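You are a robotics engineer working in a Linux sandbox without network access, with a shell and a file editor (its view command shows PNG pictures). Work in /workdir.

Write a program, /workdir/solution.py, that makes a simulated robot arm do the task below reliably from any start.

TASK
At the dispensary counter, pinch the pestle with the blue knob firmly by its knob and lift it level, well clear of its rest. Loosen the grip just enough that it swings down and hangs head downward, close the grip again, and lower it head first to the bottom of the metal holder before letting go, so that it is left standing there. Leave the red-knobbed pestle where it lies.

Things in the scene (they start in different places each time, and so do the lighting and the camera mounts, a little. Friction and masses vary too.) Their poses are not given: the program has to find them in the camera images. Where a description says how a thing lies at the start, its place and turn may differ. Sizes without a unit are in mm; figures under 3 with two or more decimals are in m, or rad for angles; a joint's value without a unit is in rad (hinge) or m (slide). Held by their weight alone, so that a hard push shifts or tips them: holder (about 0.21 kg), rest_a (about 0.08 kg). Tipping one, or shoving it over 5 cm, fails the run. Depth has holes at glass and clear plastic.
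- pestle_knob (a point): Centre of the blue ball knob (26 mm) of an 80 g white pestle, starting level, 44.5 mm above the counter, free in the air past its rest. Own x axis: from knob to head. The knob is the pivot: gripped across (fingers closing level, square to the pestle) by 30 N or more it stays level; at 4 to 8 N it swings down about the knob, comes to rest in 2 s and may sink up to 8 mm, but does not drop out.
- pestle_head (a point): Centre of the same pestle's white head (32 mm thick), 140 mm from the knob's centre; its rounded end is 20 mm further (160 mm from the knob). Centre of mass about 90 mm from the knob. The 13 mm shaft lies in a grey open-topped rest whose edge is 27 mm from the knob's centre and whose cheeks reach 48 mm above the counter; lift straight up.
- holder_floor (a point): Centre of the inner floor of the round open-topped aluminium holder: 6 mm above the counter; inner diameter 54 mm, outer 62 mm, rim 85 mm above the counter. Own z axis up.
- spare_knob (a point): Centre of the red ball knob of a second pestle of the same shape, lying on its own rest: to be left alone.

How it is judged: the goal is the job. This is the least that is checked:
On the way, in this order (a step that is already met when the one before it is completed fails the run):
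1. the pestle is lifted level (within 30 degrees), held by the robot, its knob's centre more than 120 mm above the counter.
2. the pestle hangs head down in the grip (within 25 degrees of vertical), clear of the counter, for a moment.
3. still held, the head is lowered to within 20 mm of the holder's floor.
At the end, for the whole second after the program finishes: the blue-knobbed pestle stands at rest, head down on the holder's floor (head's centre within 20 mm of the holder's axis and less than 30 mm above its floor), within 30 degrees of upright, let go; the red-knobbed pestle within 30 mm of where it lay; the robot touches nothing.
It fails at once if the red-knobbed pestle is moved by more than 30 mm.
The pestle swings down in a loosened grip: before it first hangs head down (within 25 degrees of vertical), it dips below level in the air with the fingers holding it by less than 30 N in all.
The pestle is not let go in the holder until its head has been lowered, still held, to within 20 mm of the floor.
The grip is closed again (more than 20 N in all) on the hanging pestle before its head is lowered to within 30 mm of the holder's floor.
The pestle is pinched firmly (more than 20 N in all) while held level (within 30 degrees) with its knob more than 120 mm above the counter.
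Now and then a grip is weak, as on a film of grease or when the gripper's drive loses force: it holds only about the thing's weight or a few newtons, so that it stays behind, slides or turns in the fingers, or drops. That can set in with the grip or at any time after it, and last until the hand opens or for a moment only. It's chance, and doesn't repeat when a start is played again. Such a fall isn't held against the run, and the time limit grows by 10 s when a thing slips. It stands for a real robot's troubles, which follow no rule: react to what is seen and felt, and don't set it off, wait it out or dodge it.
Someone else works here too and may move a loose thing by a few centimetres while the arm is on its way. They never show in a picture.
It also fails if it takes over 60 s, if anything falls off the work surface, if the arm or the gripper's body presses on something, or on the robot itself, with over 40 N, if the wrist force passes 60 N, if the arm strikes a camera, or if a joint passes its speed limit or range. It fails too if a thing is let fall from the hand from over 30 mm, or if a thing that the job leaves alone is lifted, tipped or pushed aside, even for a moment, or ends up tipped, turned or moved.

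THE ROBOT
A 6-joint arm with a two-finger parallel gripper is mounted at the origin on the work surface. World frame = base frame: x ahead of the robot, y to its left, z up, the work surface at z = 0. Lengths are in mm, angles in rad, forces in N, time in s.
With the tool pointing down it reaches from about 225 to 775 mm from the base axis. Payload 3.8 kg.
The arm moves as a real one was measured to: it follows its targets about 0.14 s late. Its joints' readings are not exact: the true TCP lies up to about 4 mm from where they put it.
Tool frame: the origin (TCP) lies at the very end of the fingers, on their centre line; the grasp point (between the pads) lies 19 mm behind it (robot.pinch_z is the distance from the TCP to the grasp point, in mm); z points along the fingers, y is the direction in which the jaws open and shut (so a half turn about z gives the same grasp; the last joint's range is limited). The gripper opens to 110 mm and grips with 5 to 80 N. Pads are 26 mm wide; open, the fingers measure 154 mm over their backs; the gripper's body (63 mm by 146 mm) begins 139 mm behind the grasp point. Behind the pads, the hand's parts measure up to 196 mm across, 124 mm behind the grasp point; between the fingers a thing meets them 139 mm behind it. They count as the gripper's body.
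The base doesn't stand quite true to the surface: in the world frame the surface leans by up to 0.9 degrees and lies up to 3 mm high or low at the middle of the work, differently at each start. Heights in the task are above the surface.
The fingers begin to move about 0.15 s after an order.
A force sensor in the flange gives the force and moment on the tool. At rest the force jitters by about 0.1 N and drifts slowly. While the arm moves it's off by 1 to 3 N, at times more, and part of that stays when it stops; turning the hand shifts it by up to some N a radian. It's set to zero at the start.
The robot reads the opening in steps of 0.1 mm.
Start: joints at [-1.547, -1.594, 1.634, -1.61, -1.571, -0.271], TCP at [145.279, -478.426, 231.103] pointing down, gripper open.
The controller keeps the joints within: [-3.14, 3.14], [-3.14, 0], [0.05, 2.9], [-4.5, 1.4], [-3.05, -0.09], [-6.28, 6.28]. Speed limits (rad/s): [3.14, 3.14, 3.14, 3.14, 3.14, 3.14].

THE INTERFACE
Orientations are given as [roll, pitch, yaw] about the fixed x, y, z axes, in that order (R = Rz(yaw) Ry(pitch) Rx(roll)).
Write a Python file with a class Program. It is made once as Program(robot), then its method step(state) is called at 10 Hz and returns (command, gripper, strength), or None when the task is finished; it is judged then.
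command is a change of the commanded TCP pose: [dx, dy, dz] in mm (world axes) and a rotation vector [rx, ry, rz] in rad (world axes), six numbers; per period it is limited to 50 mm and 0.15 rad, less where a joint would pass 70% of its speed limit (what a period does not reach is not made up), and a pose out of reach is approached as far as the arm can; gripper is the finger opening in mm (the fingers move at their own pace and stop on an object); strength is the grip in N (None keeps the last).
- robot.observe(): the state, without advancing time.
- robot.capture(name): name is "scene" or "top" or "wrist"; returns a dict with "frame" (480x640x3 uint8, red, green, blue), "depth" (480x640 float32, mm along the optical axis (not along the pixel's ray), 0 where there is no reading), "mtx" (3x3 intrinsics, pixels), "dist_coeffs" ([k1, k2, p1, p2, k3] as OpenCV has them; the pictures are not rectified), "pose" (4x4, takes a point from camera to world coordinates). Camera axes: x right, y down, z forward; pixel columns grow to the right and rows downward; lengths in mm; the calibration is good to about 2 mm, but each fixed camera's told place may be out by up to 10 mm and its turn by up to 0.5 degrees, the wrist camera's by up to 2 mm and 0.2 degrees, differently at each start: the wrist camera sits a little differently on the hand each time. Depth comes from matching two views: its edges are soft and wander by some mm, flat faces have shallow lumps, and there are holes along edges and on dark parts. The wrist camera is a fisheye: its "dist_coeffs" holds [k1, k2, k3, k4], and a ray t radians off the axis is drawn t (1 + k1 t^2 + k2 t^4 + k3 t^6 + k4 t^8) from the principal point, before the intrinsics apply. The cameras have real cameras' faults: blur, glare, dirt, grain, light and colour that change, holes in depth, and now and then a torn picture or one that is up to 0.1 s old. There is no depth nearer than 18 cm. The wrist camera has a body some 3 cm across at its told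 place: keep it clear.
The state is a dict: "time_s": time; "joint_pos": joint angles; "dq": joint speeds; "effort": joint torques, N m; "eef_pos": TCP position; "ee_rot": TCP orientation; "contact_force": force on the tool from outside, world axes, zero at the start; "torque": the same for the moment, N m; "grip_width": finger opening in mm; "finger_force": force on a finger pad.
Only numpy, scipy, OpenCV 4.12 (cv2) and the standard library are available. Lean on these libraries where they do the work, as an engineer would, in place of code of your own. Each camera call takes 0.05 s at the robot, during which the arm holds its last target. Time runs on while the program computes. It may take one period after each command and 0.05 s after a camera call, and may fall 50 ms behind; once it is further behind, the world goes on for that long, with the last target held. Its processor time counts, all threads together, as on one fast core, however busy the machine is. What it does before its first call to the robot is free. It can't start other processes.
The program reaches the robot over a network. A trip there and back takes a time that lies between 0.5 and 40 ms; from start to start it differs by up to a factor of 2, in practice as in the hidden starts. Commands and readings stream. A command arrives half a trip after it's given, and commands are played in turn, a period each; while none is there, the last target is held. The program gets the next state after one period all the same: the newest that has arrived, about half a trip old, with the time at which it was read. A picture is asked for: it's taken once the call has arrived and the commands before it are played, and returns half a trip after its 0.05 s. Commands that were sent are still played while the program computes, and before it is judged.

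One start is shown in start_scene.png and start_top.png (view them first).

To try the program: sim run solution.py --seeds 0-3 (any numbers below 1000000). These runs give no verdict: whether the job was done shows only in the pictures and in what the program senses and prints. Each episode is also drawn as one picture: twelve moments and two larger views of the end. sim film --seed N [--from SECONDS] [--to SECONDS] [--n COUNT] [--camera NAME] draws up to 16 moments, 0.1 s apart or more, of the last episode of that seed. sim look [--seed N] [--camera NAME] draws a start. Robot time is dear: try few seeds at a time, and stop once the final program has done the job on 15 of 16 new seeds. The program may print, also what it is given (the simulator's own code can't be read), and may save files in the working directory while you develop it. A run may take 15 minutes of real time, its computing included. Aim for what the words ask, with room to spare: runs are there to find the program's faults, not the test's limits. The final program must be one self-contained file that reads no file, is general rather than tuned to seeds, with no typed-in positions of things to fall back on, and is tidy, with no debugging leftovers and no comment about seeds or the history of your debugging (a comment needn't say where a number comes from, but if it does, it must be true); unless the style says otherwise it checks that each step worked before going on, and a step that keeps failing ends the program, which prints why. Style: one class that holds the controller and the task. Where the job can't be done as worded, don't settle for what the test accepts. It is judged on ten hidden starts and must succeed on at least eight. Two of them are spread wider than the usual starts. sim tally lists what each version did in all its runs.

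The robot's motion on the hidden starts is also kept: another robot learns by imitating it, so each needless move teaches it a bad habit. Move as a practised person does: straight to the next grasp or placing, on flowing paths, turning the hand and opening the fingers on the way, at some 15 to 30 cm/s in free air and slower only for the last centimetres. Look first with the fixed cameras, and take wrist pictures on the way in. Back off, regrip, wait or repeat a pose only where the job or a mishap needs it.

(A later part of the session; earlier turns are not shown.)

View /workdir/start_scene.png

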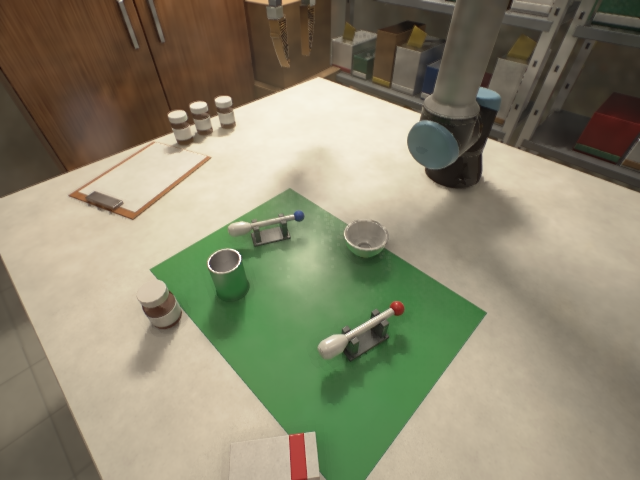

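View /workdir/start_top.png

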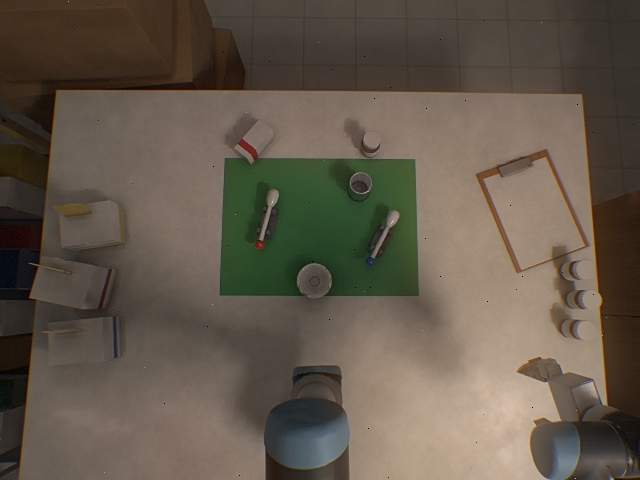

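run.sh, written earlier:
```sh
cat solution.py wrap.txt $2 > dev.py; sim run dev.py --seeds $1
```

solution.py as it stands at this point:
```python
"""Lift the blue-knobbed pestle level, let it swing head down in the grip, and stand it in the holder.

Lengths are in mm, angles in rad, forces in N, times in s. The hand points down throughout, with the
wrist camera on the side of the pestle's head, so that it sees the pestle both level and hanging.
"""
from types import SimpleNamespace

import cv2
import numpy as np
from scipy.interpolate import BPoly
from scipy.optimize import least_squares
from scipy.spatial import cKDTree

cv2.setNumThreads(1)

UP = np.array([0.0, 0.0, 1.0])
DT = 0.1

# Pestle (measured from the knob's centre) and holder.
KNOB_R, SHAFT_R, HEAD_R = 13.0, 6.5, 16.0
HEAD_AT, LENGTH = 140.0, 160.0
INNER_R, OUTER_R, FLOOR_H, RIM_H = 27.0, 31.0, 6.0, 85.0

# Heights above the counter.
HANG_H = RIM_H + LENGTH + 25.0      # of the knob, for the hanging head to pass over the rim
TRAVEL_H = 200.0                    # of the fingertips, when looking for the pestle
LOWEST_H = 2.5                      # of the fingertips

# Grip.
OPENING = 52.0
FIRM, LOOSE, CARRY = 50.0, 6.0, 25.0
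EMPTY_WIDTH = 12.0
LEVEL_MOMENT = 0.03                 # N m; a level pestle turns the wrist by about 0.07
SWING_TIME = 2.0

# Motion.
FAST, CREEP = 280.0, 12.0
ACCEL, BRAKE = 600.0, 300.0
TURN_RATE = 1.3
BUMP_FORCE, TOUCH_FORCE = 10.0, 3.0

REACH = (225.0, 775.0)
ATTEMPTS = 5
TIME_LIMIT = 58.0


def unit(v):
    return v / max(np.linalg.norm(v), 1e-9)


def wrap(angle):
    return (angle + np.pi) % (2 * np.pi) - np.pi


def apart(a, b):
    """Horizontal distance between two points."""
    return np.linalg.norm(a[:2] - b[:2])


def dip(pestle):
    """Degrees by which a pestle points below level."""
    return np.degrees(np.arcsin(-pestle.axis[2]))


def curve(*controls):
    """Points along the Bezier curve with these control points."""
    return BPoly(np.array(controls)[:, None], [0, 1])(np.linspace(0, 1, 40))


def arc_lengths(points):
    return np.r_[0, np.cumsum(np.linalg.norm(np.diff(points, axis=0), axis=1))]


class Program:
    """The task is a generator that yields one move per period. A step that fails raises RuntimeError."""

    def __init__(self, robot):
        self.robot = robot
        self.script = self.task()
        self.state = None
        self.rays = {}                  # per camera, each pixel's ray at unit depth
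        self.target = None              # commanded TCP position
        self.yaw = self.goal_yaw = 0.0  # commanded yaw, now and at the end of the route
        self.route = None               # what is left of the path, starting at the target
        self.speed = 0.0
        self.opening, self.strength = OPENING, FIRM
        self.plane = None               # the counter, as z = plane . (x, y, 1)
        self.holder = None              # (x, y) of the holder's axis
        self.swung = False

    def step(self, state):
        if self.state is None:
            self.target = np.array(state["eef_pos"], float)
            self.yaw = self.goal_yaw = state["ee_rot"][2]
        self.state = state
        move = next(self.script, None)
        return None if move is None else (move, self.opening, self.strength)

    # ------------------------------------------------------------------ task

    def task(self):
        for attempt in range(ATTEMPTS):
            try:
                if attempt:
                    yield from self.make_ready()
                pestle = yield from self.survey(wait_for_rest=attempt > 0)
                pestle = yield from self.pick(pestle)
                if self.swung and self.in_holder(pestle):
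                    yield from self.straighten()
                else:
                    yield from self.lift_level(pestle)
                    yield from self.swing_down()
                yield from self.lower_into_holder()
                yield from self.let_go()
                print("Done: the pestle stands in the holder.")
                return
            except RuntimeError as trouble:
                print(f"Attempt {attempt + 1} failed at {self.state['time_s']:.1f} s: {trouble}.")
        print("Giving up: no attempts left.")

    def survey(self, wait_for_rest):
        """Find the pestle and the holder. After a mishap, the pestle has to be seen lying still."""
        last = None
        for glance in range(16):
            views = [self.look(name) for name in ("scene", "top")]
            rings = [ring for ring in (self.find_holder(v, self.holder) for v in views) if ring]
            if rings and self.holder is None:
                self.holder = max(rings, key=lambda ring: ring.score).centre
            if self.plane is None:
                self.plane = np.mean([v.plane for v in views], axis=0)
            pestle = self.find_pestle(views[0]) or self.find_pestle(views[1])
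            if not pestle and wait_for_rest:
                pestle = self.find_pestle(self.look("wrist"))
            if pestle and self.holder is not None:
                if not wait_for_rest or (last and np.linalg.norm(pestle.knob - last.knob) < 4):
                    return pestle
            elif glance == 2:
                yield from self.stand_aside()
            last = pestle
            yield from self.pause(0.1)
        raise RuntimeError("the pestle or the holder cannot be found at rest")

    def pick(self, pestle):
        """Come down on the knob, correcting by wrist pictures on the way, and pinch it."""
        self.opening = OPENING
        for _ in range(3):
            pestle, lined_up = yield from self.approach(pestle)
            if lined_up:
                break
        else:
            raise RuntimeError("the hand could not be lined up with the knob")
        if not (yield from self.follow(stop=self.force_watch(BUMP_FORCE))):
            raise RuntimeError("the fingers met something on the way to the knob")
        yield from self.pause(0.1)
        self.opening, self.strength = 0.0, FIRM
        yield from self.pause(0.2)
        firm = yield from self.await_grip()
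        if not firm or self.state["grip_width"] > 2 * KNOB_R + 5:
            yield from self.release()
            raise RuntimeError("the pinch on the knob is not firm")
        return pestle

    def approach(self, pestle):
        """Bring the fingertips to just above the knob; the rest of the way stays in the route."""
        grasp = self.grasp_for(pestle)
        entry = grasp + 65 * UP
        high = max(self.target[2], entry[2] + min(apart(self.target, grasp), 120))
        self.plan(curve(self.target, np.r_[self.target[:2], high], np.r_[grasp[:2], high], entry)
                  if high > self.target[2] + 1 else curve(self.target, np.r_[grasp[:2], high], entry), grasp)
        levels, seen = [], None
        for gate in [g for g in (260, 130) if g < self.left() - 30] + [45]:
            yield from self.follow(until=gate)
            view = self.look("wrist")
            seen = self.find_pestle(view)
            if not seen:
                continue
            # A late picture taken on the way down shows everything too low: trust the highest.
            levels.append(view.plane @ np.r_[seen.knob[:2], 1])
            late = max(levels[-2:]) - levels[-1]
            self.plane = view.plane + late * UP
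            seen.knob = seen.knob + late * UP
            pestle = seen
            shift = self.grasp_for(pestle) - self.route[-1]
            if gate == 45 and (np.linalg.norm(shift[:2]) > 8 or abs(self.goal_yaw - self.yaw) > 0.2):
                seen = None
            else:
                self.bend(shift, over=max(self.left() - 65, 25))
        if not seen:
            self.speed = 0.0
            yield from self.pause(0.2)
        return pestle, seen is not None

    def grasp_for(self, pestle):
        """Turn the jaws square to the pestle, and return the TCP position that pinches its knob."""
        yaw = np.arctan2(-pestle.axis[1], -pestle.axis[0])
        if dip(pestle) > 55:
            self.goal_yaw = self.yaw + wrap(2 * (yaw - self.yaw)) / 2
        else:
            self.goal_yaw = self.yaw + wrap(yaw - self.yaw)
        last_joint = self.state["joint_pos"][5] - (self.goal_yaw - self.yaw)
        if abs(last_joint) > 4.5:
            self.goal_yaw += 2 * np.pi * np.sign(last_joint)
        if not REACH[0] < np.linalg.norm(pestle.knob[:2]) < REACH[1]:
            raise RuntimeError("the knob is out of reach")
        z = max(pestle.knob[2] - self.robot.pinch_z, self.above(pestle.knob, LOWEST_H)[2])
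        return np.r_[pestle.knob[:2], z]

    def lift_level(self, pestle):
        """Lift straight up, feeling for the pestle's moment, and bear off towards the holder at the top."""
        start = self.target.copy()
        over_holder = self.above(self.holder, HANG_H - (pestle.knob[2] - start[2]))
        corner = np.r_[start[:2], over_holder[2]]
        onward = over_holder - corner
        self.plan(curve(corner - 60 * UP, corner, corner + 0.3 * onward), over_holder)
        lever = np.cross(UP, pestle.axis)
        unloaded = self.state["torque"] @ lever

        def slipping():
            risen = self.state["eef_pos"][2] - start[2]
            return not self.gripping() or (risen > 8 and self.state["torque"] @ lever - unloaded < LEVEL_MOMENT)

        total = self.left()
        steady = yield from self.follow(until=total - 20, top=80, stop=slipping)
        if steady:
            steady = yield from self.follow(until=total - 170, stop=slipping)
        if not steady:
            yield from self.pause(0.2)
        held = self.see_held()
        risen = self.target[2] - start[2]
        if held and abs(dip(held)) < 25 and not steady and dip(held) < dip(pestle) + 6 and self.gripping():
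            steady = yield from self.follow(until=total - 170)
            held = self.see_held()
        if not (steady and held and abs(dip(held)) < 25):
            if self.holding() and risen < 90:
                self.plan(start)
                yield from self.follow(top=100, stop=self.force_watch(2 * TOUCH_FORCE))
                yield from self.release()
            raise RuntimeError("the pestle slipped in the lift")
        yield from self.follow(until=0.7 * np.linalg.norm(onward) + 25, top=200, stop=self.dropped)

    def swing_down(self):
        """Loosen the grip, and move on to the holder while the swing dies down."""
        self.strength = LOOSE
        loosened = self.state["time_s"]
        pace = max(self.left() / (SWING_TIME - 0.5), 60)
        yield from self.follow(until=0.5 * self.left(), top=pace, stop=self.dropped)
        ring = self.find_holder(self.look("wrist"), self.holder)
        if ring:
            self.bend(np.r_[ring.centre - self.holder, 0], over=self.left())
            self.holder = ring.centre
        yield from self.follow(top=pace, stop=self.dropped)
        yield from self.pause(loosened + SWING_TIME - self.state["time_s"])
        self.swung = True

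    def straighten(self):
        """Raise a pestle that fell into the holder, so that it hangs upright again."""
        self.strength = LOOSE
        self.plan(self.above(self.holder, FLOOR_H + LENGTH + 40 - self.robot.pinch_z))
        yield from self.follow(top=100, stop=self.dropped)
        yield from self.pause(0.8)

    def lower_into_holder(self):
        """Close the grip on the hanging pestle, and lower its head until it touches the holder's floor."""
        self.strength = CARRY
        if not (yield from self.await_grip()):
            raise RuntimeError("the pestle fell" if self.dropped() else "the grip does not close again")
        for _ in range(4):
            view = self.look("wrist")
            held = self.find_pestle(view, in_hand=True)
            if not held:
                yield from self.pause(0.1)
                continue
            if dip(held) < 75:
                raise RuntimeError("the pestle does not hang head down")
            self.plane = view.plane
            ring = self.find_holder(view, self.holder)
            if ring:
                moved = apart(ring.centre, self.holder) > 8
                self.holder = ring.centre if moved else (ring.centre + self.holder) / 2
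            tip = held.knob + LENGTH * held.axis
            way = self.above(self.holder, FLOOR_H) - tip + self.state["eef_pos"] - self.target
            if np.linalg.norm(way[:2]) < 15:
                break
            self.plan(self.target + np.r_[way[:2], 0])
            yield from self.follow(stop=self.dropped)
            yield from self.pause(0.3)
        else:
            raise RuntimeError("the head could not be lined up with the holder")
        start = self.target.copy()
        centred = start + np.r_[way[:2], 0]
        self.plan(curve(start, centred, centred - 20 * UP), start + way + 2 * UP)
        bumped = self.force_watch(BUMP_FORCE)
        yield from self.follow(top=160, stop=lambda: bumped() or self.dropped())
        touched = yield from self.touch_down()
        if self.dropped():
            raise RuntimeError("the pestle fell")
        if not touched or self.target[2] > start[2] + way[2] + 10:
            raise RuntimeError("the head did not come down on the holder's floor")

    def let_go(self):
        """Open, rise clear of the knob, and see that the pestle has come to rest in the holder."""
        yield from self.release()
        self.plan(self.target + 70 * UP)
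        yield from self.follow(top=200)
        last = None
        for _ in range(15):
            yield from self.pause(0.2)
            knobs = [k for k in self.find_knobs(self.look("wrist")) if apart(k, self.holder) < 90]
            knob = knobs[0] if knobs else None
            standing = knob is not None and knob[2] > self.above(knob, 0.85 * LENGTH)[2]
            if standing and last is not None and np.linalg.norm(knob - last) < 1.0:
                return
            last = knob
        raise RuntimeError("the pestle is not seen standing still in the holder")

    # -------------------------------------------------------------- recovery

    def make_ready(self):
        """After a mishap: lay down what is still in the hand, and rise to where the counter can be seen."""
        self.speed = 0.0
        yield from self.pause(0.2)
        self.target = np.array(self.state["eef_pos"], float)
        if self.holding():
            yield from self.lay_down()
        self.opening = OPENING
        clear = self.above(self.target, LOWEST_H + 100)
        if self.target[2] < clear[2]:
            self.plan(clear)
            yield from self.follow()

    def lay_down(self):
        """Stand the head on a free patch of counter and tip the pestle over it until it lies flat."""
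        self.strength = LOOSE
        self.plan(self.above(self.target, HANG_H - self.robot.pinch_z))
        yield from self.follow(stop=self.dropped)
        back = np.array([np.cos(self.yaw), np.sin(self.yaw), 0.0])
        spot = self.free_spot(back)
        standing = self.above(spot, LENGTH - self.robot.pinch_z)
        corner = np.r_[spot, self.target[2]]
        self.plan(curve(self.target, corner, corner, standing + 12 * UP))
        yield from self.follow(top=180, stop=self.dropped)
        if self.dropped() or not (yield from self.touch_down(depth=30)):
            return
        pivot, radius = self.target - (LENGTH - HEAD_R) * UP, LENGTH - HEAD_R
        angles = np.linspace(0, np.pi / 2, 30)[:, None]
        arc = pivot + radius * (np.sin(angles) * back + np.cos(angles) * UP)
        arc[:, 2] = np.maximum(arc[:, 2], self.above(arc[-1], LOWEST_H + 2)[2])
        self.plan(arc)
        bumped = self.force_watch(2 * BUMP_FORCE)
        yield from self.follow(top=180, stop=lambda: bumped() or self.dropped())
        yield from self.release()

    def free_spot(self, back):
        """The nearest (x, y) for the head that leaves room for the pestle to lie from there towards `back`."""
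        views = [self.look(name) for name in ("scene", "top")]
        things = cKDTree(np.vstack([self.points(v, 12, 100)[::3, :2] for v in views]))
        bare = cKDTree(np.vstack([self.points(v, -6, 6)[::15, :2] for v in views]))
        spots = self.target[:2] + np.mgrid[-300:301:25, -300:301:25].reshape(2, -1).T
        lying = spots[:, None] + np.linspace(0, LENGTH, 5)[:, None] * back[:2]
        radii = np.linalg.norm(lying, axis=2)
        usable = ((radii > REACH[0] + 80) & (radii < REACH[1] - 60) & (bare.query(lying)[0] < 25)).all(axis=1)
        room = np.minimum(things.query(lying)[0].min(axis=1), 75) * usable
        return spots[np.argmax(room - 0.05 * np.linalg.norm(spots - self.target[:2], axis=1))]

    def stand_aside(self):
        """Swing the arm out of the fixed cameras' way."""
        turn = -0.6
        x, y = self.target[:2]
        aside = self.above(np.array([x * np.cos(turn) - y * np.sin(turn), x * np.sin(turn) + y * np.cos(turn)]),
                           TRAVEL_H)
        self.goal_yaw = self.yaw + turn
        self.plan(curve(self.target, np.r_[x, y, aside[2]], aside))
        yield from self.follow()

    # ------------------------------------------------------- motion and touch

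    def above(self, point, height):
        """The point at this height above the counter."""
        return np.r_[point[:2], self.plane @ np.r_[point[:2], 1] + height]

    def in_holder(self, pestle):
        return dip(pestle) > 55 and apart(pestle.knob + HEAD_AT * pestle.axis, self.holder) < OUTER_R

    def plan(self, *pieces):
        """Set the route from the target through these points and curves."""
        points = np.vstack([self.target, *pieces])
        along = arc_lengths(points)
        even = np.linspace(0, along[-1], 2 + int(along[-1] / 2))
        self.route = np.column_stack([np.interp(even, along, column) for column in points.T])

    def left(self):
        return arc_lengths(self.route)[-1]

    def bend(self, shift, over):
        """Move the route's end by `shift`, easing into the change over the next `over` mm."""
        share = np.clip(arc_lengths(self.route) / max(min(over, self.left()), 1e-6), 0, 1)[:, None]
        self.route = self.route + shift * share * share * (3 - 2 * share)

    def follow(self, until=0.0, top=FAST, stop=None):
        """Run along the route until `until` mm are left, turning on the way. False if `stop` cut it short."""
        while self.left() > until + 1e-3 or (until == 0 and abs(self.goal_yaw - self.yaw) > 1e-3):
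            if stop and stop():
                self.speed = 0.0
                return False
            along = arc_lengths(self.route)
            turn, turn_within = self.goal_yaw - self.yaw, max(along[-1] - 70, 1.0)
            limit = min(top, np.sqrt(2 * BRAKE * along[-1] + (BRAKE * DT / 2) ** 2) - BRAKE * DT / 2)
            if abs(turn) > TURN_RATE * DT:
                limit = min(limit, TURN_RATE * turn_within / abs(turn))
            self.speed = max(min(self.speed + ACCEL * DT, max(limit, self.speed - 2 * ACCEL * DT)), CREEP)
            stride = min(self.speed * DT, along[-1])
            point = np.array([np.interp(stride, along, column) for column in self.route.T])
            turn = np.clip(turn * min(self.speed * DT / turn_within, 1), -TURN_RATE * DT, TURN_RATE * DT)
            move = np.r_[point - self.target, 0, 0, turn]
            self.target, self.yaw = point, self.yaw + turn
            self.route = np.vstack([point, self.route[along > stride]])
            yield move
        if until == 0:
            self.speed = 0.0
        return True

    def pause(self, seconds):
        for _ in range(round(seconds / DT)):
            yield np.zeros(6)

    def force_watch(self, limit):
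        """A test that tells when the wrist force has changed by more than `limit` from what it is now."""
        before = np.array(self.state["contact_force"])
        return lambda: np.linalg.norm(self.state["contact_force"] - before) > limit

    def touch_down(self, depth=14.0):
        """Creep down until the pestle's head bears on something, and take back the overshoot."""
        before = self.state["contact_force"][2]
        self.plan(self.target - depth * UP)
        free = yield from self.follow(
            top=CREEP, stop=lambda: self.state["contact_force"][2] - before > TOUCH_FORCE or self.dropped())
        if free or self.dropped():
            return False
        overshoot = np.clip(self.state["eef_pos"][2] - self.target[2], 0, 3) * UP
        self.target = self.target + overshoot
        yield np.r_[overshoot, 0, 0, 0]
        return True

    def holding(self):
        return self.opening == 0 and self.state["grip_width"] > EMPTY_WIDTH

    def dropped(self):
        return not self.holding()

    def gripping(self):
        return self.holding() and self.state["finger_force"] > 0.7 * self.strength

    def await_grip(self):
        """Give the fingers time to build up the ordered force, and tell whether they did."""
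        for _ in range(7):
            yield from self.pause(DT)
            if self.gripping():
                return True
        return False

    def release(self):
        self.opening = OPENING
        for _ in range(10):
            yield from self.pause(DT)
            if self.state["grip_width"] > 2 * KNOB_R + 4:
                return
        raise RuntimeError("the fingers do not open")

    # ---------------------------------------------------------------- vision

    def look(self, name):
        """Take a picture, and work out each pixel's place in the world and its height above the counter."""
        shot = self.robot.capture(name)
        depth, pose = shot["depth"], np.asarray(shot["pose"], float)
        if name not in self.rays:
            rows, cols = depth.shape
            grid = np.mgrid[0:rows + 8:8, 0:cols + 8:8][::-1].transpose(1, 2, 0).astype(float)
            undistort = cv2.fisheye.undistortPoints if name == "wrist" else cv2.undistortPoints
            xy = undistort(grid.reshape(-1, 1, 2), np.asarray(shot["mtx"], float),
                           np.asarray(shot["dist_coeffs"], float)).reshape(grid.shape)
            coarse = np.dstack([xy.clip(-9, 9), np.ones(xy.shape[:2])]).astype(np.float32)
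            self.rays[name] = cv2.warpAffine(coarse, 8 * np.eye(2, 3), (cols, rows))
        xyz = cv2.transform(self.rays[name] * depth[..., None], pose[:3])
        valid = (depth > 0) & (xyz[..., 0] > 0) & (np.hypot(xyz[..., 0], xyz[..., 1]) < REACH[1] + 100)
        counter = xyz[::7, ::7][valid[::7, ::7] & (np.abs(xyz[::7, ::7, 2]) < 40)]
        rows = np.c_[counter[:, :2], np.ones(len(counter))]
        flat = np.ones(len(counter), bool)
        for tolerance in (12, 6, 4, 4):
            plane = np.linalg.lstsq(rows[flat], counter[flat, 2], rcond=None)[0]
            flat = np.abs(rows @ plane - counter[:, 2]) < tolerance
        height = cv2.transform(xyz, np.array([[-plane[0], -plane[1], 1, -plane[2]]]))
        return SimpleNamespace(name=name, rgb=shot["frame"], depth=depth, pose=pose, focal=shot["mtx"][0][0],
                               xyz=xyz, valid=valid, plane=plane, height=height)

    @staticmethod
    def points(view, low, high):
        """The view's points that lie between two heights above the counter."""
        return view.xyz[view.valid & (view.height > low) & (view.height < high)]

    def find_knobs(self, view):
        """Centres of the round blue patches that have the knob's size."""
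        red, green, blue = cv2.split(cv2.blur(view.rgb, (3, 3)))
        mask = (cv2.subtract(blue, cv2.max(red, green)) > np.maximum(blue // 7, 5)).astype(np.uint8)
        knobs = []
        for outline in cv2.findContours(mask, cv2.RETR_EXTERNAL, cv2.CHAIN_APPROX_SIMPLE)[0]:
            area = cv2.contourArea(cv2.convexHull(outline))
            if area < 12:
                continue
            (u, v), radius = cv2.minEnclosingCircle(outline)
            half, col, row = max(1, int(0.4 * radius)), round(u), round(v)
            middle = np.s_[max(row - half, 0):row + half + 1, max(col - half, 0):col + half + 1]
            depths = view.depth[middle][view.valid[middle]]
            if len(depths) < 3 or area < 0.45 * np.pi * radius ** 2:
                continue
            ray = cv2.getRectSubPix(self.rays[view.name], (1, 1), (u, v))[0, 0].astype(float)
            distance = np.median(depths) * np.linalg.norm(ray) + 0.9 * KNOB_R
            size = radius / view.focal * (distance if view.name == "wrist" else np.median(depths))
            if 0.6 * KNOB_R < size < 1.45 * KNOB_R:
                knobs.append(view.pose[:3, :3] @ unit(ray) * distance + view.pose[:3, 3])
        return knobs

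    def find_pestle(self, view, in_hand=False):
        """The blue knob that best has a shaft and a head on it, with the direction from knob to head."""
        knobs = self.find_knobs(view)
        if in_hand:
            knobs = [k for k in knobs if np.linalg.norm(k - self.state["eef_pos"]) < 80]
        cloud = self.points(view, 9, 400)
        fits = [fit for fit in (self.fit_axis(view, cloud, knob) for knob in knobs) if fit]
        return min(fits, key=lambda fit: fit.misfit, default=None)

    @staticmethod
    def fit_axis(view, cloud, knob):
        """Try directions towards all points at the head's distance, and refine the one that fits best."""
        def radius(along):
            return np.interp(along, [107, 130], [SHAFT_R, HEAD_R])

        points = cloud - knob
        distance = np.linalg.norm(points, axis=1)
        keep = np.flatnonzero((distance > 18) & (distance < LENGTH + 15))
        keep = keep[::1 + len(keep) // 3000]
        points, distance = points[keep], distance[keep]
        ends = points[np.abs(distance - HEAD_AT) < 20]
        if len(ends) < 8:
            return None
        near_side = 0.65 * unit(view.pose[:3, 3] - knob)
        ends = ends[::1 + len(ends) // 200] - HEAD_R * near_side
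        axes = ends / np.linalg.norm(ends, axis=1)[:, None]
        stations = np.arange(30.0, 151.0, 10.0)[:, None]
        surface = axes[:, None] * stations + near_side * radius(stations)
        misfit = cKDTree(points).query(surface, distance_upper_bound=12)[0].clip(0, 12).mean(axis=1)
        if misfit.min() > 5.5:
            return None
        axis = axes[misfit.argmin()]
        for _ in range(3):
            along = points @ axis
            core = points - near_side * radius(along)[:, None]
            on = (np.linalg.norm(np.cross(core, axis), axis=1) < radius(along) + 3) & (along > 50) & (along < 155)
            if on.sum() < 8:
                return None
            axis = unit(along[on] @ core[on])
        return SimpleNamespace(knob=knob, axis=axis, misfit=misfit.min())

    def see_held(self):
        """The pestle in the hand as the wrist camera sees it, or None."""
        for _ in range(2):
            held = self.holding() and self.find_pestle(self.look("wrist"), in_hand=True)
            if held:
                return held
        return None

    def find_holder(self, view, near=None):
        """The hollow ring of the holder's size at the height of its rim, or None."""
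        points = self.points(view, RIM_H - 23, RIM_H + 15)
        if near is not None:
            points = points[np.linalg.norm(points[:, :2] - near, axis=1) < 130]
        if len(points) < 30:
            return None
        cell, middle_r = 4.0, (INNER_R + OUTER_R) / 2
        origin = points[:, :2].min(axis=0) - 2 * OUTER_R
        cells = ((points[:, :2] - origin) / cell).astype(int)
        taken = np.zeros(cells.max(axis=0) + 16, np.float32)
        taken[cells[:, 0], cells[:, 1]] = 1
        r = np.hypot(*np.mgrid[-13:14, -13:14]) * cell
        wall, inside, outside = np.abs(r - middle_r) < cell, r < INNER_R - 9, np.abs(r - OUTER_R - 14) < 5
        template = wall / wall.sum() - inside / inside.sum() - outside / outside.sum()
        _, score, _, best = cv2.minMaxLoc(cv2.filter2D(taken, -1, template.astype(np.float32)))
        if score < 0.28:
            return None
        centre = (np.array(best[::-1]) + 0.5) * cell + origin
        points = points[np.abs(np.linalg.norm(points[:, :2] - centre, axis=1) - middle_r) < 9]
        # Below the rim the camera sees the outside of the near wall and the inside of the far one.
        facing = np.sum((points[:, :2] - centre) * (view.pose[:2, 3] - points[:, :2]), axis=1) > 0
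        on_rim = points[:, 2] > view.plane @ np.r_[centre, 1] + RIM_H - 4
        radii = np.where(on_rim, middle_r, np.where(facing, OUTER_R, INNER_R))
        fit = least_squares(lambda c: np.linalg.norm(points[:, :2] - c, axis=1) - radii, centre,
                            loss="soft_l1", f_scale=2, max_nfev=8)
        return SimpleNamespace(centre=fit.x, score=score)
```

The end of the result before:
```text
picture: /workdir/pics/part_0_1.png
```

```bash
cd /workdir; python3 - <<'E'
s=open('solution.py').read()
def rep(a,b):
    global s
    assert s.count(a)==1,a
    s=s.replace(a,b)
rep("corner - 60 * UP, corner, corner + 0.3","corner - 90 * UP, corner, corner + 0.3")
rep("""        total = self.left()
        steady = yield from self.follow(until=total - 20, top=80, stop=slipping)
        if steady:
            steady = yield from self.follow(until=total - 170, stop=slipping)
""","""        well_clear = self.left() - (corner[2] - 85 - start[2])
        steady = yield from self.follow(until=self.left() - 20, top=80, stop=slipping)
        if steady:
            steady = yield from self.follow(until=well_clear, stop=slipping)
""")
rep("until=total - 170)","until=well_clear)")
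rep("""        last = None
        for _ in range(15):
            yield from self.pause(0.2)
            knobs = [k for k in self.find_knobs(self.look("wrist")) if apart(k, self.holder) < 90]
            knob = knobs[0] if knobs else None
            standing = knob is not None and knob[2] > self.above(knob, 0.85 * LENGTH)[2]
            if standing and last is not None and np.linalg.norm(knob - last) < 1.0:
                return
            last = knob
""","""        last = {}
        for _ in range(12):
            yield from self.pause(0.2)
            for name in ("wrist", "scene"):
                view = self.look(name)
                knob = next((k for k in self.find_knobs(view) if apart(k, self.holder) < 90
                             and 0.85 * LENGTH < k[2] - view.plane @ np.r_[k[:2], 1] < LENGTH + 15), None)
                if knob is None:
                    continue
                if name in last and np.linalg.norm(knob - last[name]) < 1.5:
                    return
                last[name] = knob
                break
""")
rep("""        valid = (depth > 0) & (xyz[..., 0] > 0) & (np.hypot(xyz[..., 0], xyz[..., 1]) < REACH[1] + 100)
""","""        x, y, _ = cv2.split(xyz)
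        valid = (depth > 0) & (x > 0) & (cv2.magnitude(x, y) < REACH[1] + 100)
""")
rep("TIME_LIMIT = 58.0\n","")
open('solution.py','w').write(s)
E
cat > summ.py <<'E'
import sys,glob,os
for n in sys.argv[1:]:
    print('==',n)
    for l in open(f'data/{n}.log'):
        if l.startswith('   '): print(l.rstrip().replace('array','')[:150])
E
sh run.sh 2-7 | tee out.txt; python3 summ.py $(grep -o 'r[0-9]\{7,8\}' out.txt)
```

```text
seed 2: ran (12.16 s)
  peaks (forces smoothed over 0.04 s; joint_speed as a share of its limit): {'wrist_N': 6.92, 'joint_speed': 0.23}
  printed:
    Done: the pestle stands in the holder.
    r17046376
seed 3: ran (12.09 s)
  peaks (forces smoothed over 0.04 s; joint_speed as a share of its limit): {'wrist_N': 8.37, 'joint_speed': 0.24}; upsets: ['holder was moved 25 mm at 2.6 s']
  printed:
    Done: the pestle stands in the holder.
    r17046403
seed 4: ran (11.22 s)
  peaks (forces smoothed over 0.04 s; joint_speed as a share of its limit): {'wrist_N': 9.48, 'joint_speed': 0.22}
  printed:
    Done: the pestle stands in the holder.
    r17046719
seed 5: ran (12.1 s)
  peaks (forces smoothed over 0.04 s; joint_speed as a share of its limit): {'wrist_N': 10.54, 'joint_speed': 0.28}
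  printed:
    Done: the pestle stands in the holder.
    r17046255
seed 6: ran (11.15 s)
  peaks (forces smoothed over 0.04 s; joint_speed as a share of its limit): {'wrist_N': 8.16, 'joint_speed': 0.24}
  printed:
    Done: the pestle stands in the holder.
    r17093947
seed 7: ran (16.72 s)
  peaks (forces smoothed over 0.04 s; joint_speed as a share of its limit): {'wrist_N': 7.81, 'joint_speed': 0.3}
  printed:
    Attempt 1 failed at 5.3 s: the pestle slipped in the lift.
    Done: the pestle stands in the holder.
    r17097149
seed 2 drawn, picture: /workdir/pics/film_14_2.png
seed 3 drawn, picture: /workdir/pics/film_14_3.png
seed 4 drawn, picture: /workdir/pics/film_14_4.png
seed 5 drawn, picture: /workdir/pics/film_14_5.png
seed 6 drawn, picture: /workdir/pics/film_14_6.png
seed 7 drawn, picture: /workdir/pics/film_14_7.png
6 run
== r17046376
   HOLDER scene (([650.72,  42.25]), 0.76)
   HOLDER top (([666.,  39.]), 0.53)
   PESTLE scene (([492.9 , -95.88,  35.77]), ([ 0.96, -0.29, -0.  ]), 'h 44.8 dip 0.2 misfit 1.2 ground -9.0', ([ 347.61,  382.55, -195.33]))
   PESTLE wrist (([497.51, -95.39,  44.21]), ([ 0.93, -0.37,  0.01]), 'h 45.0 dip -0.3 misfit 0.9 ground -0.8', ([ 113.34,  121.3 , -157.72]))
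   PESTLE wrist (([501.41, -95.84,  42.33]), ([ 0.93, -0.38,  0.03]), 'h 42.5 dip -1.8 misfit 1.3 ground -0.2', ([  45.11,   43.3 , -124.44]))
   PESTLE wrist (([ 495.04, -103.97,   44.62]), ([ 0.95, -0.3 ,  0.01]), 'h 44.6 dip -0.8 misfit 0.8 ground 0.0', ([ -4.91,  -6.66, -48.16]))
   PESTLE wrist (([ 495.62, -104.95,   44.81]), ([ 0.96, -0.29,  0.01]), 'h 44.8 dip -0.7 misfit 0.8 ground -0.0', ([ -0.66,  -1.53, -35.24]))
   PESTLE wrist (([ 496.01, -104.79,  173.83]), ([ 0.96, -0.29, -0.04]), 'h 173.8 dip 2.1 misfit 1.4 ground -0.0', ([-0.37,  0.29, 21.62]))
   HOLDER wrist (([653.49,  34.34]), 0.82)
   PESTLE wrist (([653.66,  33.6 , 269.69]), ([ 0.03,  0.  , -1.  ]), 'h 268.2 dip 88.6 misfit 1.8 ground 1.5', ([ 0.23, -0.72, 17.57]))
   HOLDER wrist (([653.67,  34.52]), 0.61)
   KNOB [([ 51.96, -13.64, 153.19])]
   KNOB [([ 52.06, -13.68, 153.35])]
== r17046403
   HOLDER scene (([688.91,  61.95]), 0.84)
   HOLDER top (([690.18,  55.42]), 0.51)
   PESTLE scene (([513.11, 110.2 ,  40.46]), ([0.98, 0.22, 0.03]), 'h 45.0 dip -1.9 misfit 1.7 ground -4.5', ([ 367.82,  588.62, -190.64]))
   PESTLE wrist (([514.06, 114.44,  46.76]), ([0.99, 0.14, 0.03]), 'h 44.8 dip -1.5 misfit 1.6 ground 2.0', ([  91.45,  150.67, -147.69]))
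   PESTLE wrist (([513.44, 105.93,  46.59]), ([0.98, 0.21, 0.03]), 'h 44.6 dip -1.6 misfit 1.1 ground 2.0', ([  21.44,   29.52, -104.53]))
   PESTLE wrist (([513.44, 105.65,  46.55]), ([0.98, 0.21, 0.03]), 'h 44.7 dip -1.6 misfit 1.0 ground 1.9', ([  0.63,  -0.06, -48.2 ]))
   PESTLE wrist (([514.72, 106.09, 175.17]), ([ 0.98,  0.22, -0.02]), 'h 173.0 dip 1.2 misfit 1.5 ground 2.1', ([ 0.48,  0.51, 21.07]))
   HOLDER wrist (([676.6 ,  78.09]), 0.8)
   PESTLE wrist (([677.07,  79.26, 273.15]), ([ 0.07,  0.01, -1.  ]), 'h 268.8 dip 85.9 misfit 1.7 ground 4.4', ([ 0.52,  1.16, 17.42]))
   HOLDER wrist (([676.47,  77.93]), 0.6)
   KNOB [([-39.87, -10.25, 160.37])]
   KNOB [([-39.88, -10.36, 160.12])]
== r17046719
   HOLDER scene (([ 647.42, -103.99]), 0.63)
   HOLDER top (([ 646.02, -105.23]), 0.61)
   PESTLE scene (([ 521.89, -236.91,   54.35]), ([ 0.94, -0.34, -0.01]), 'h 45.0 dip 0.8 misfit 1.2 ground 9.4', ([ 376.61,  241.51, -176.75]))
   PESTLE wrist (([ 522.85, -238.4 ,   48.83]), ([ 0.93, -0.36, -0.  ]), 'h 45.2 dip 0.2 misfit 0.9 ground 3.6', ([ 148.82,   94.15, -163.82]))
   PESTLE wrist (([ 523.43, -239.53,   48.93]), ([ 0.94, -0.35,  0.  ]), 'h 44.9 dip -0.0 misfit 0.8 ground 4.0', ([  39.13,   23.55, -116.95]))
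   PESTLE wrist (([ 524.08, -239.64,   49.02]), ([ 0.94, -0.35,  0.  ]), 'h 44.9 dip -0.3 misfit 0.9 ground 4.1', ([  1.15,   0.35, -38.06]))
   PESTLE wrist (([ 523.86, -241.1 ,  178.24]), ([ 0.94, -0.33, -0.04]), 'h 174.0 dip 2.6 misfit 1.3 ground 4.2', ([-0.86, -1.23, 21.81]))
   HOLDER wrist (([ 649.38, -107.55]), 0.74)
   PESTLE wrist (([ 648.4 , -108.63,  271.27]), ([ 0.02,  0.01, -1.  ]), 'h 268.8 dip 88.7 misfit 2.1 ground 2.5', ([-0.93, -1.08, 18.23]))
   HOLDER wrist (([ 650.17, -107.5 ]), 0.63)
   KNOB [([ 43.81, -28.82, 153.05])]
   KNOB [([ 43.85, -28.84, 153.34])]
== r17046255
   HOLDER scene (([640.16, -51.9 ]), 0.73)
   HOLDER top (([637.25, -49.38]), 0.52)
   PESTLE scene (([414.57, 112.82,  49.49]), ([ 0.99, -0.17,  0.01]), 'h 45.2 dip -0.6 misfit 1.3 ground 4.3', ([ 269.28,  591.25, -181.61]))
   PESTLE wrist (([411.64, 111.52,  47.61]), ([ 0.98, -0.19,  0.  ]), 'h 45.2 dip -0.1 misfit 1.1 ground 2.4', ([  72.04,  165.7 , -153.41]))
   PESTLE wrist (([413.4 , 112.85,  47.73]), ([ 0.98, -0.19,  0.01]), 'h 45.0 dip -0.5 misfit 1.1 ground 2.8', ([  20.15,   46.51, -109.88]))
   PESTLE wrist (([413.83, 112.97,  47.83]), ([ 0.98, -0.18,  0.01]), 'h 45.1 dip -0.5 misfit 1.0 ground 2.7', ([  0.54,   0.95, -36.02]))
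   PESTLE wrist (([415.32, 113.62, 176.2 ]), ([ 0.98, -0.18, -0.03]), 'h 173.3 dip 1.8 misfit 1.4 ground 2.9', ([ 0.46,  0.88, 20.95]))
   HOLDER wrist (([638.32, -53.46]), 0.84)
   PESTLE wrist (([638.77, -52.2 , 270.69]), ([-0.02, -0.  , -1.  ]), 'h 270.1 dip 88.6 misfit 2.2 ground 0.6', ([ 0.57,  1.21, 17.62]))
   HOLDER wrist (([637.5 , -53.79]), 0.51)
   KNOB [([ 51.03, -12.35, 152.58])]
   KNOB [([ 51.06, -12.42, 152.82])]
== r17093947
   HOLDER scene (([489.68,  75.3 ]), 0.68)
   HOLDER top (([482.76,  72.44]), 0.28)
   PESTLE scene (([ 438.76, -131.68,   50.23]), ([ 1.  , -0.08,  0.  ]), 'h 44.8 dip -0.0 misfit 1.6 ground 5.4', ([ 293.48,  346.75, -180.88]))
   PESTLE wrist (([ 428.25, -134.84,   50.48]), ([ 1.  , -0.1 , -0.01]), 'h 45.1 dip 0.4 misfit 1.2 ground 5.4', ([ 106.99,  136.86, -162.29]))
   PESTLE wrist (([ 428.91, -135.95,   50.96]), ([ 1.  , -0.1 , -0.01]), 'h 45.0 dip 0.3 misfit 1.1 ground 5.9', ([  25.78,   34.09, -116.23]))
   PESTLE wrist (([ 429.98, -136.57,   51.57]), ([ 1.  , -0.09, -0.  ]), 'h 45.3 dip 0.2 misfit 0.9 ground 6.3', ([  1.23,   0.  , -36.33]))
   PESTLE wrist (([ 430.2 , -138.17,  180.55]), ([ 1.  , -0.07, -0.05]), 'h 174.3 dip 3.0 misfit 1.4 ground 6.2', ([-0.46, -1.42, 21.57]))
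   HOLDER wrist (([484.82,  70.8 ]), 0.85)
   PESTLE wrist (([484.  ,  68.73, 274.15]), ([ 0.04,  0.01, -1.  ]), 'h 268.3 dip 87.3 misfit 2.1 ground 5.8', ([-0.77, -2.06, 17.79]))
   HOLDER wrist (([485.17,  71.4 ]), 0.55)
   KNOB [([ 52.79, -13.77, 152.52])]
   KNOB [([ 53.05, -14.  , 152.69])]
== r17097149
   HOLDER scene (([664.33,  95.02]), 0.84)
   HOLDER top (([667.15,  92.34]), 0.56)
   PESTLE scene (([386.85, 169.41,  49.23]), ([ 1.  , -0.01,  0.03]), 'h 44.6 dip -1.4 misfit 1.5 ground 4.7', ([ 241.57,  647.84, -181.87]))
   PESTLE wrist (([390.81, 162.43,  50.41]), ([ 1.  , -0.01,  0.02]), 'h 44.5 dip -1.0 misfit 0.9 ground 5.9', ([  62.08,  152.01, -145.8 ]))
   PESTLE wrist (([391.52, 162.96,  51.25]), ([ 1.  , -0.  ,  0.02]), 'h 45.0 dip -0.9 misfit 0.9 ground 6.3', ([  23.15,   53.68, -111.94]))
   PESTLE wrist (([391.73, 163.47,  51.03]), ([ 1.  , -0.  ,  0.02]), 'h 44.8 dip -1.1 misfit 0.9 ground 6.2', ([  0.42,   1.73, -41.19]))
   PESTLE wrist (([392.11, 163.63,  64.21]), ([ 0.99, -0.  , -0.11]), 'h 58.0 dip 6.1 misfit 0.8 ground 6.2', ([ 0.25,  0.13, 18.88]))
   HOLDER scene (([664.49,  94.76]), 0.83)
   HOLDER top (([668.16,  91.59]), 0.57)
   PESTLE scene (([386.56, 169.34,  48.92]), ([ 1.  , -0.01,  0.03]), 'h 44.3 dip -1.5 misfit 1.9 ground 4.6', ([ -5.38,   5.85, -54.87]))
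   HOLDER scene (([663.96,  94.82]), 0.82)
   HOLDER top (([667.52,  92.86]), 0.57)
   PESTLE scene (([386.71, 169.38,  49.07]), ([ 1.  , -0.01,  0.02]), 'h 44.4 dip -1.3 misfit 1.7 ground 4.7', ([ -5.09,   5.9 , -59.4 ]))
   PESTLE wrist (([391.82, 163.87,  51.12]), ([ 1.  , -0.  ,  0.02]), 'h 44.9 dip -1.1 misfit 0.8 ground 6.2', ([  4.48,  -5.28, -32.17]))
   PESTLE wrist (([392.82, 163.99, 179.7 ]), ([ 1.  ,  0.  , -0.02]), 'h 173.3 dip 1.3 misfit 1.7 ground 6.4', ([-0.01,  0.1 , 21.16]))
   HOLDER wrist (([670.28,  90.25]), 0.8)
   PESTLE wrist (([670.49,  90.39, 276.94]), ([ 0.17, -0.  , -0.98]), 'h 269.6 dip 80.0 misfit 1.4 ground 7.4', ([ 0.43,  0.11, 18.1 ]))
   HOLDER wrist (([670.11,  89.83]), 0.52)
   PESTLE wrist (([642.46,  90.26, 277.01]), ([ 0.17,  0.  , -0.99]), 'h 269.8 dip 80.1 misfit 1.4 ground 7.2', ([ 0.34, -0.25, 18.05]))
   HOLDER wrist (([669.02,  89.98]), 0.57)
   KNOB [([-36.32,  12.47, 161.4 ])]
   KNOB [([-36.22,  12.55, 161.51])]
```

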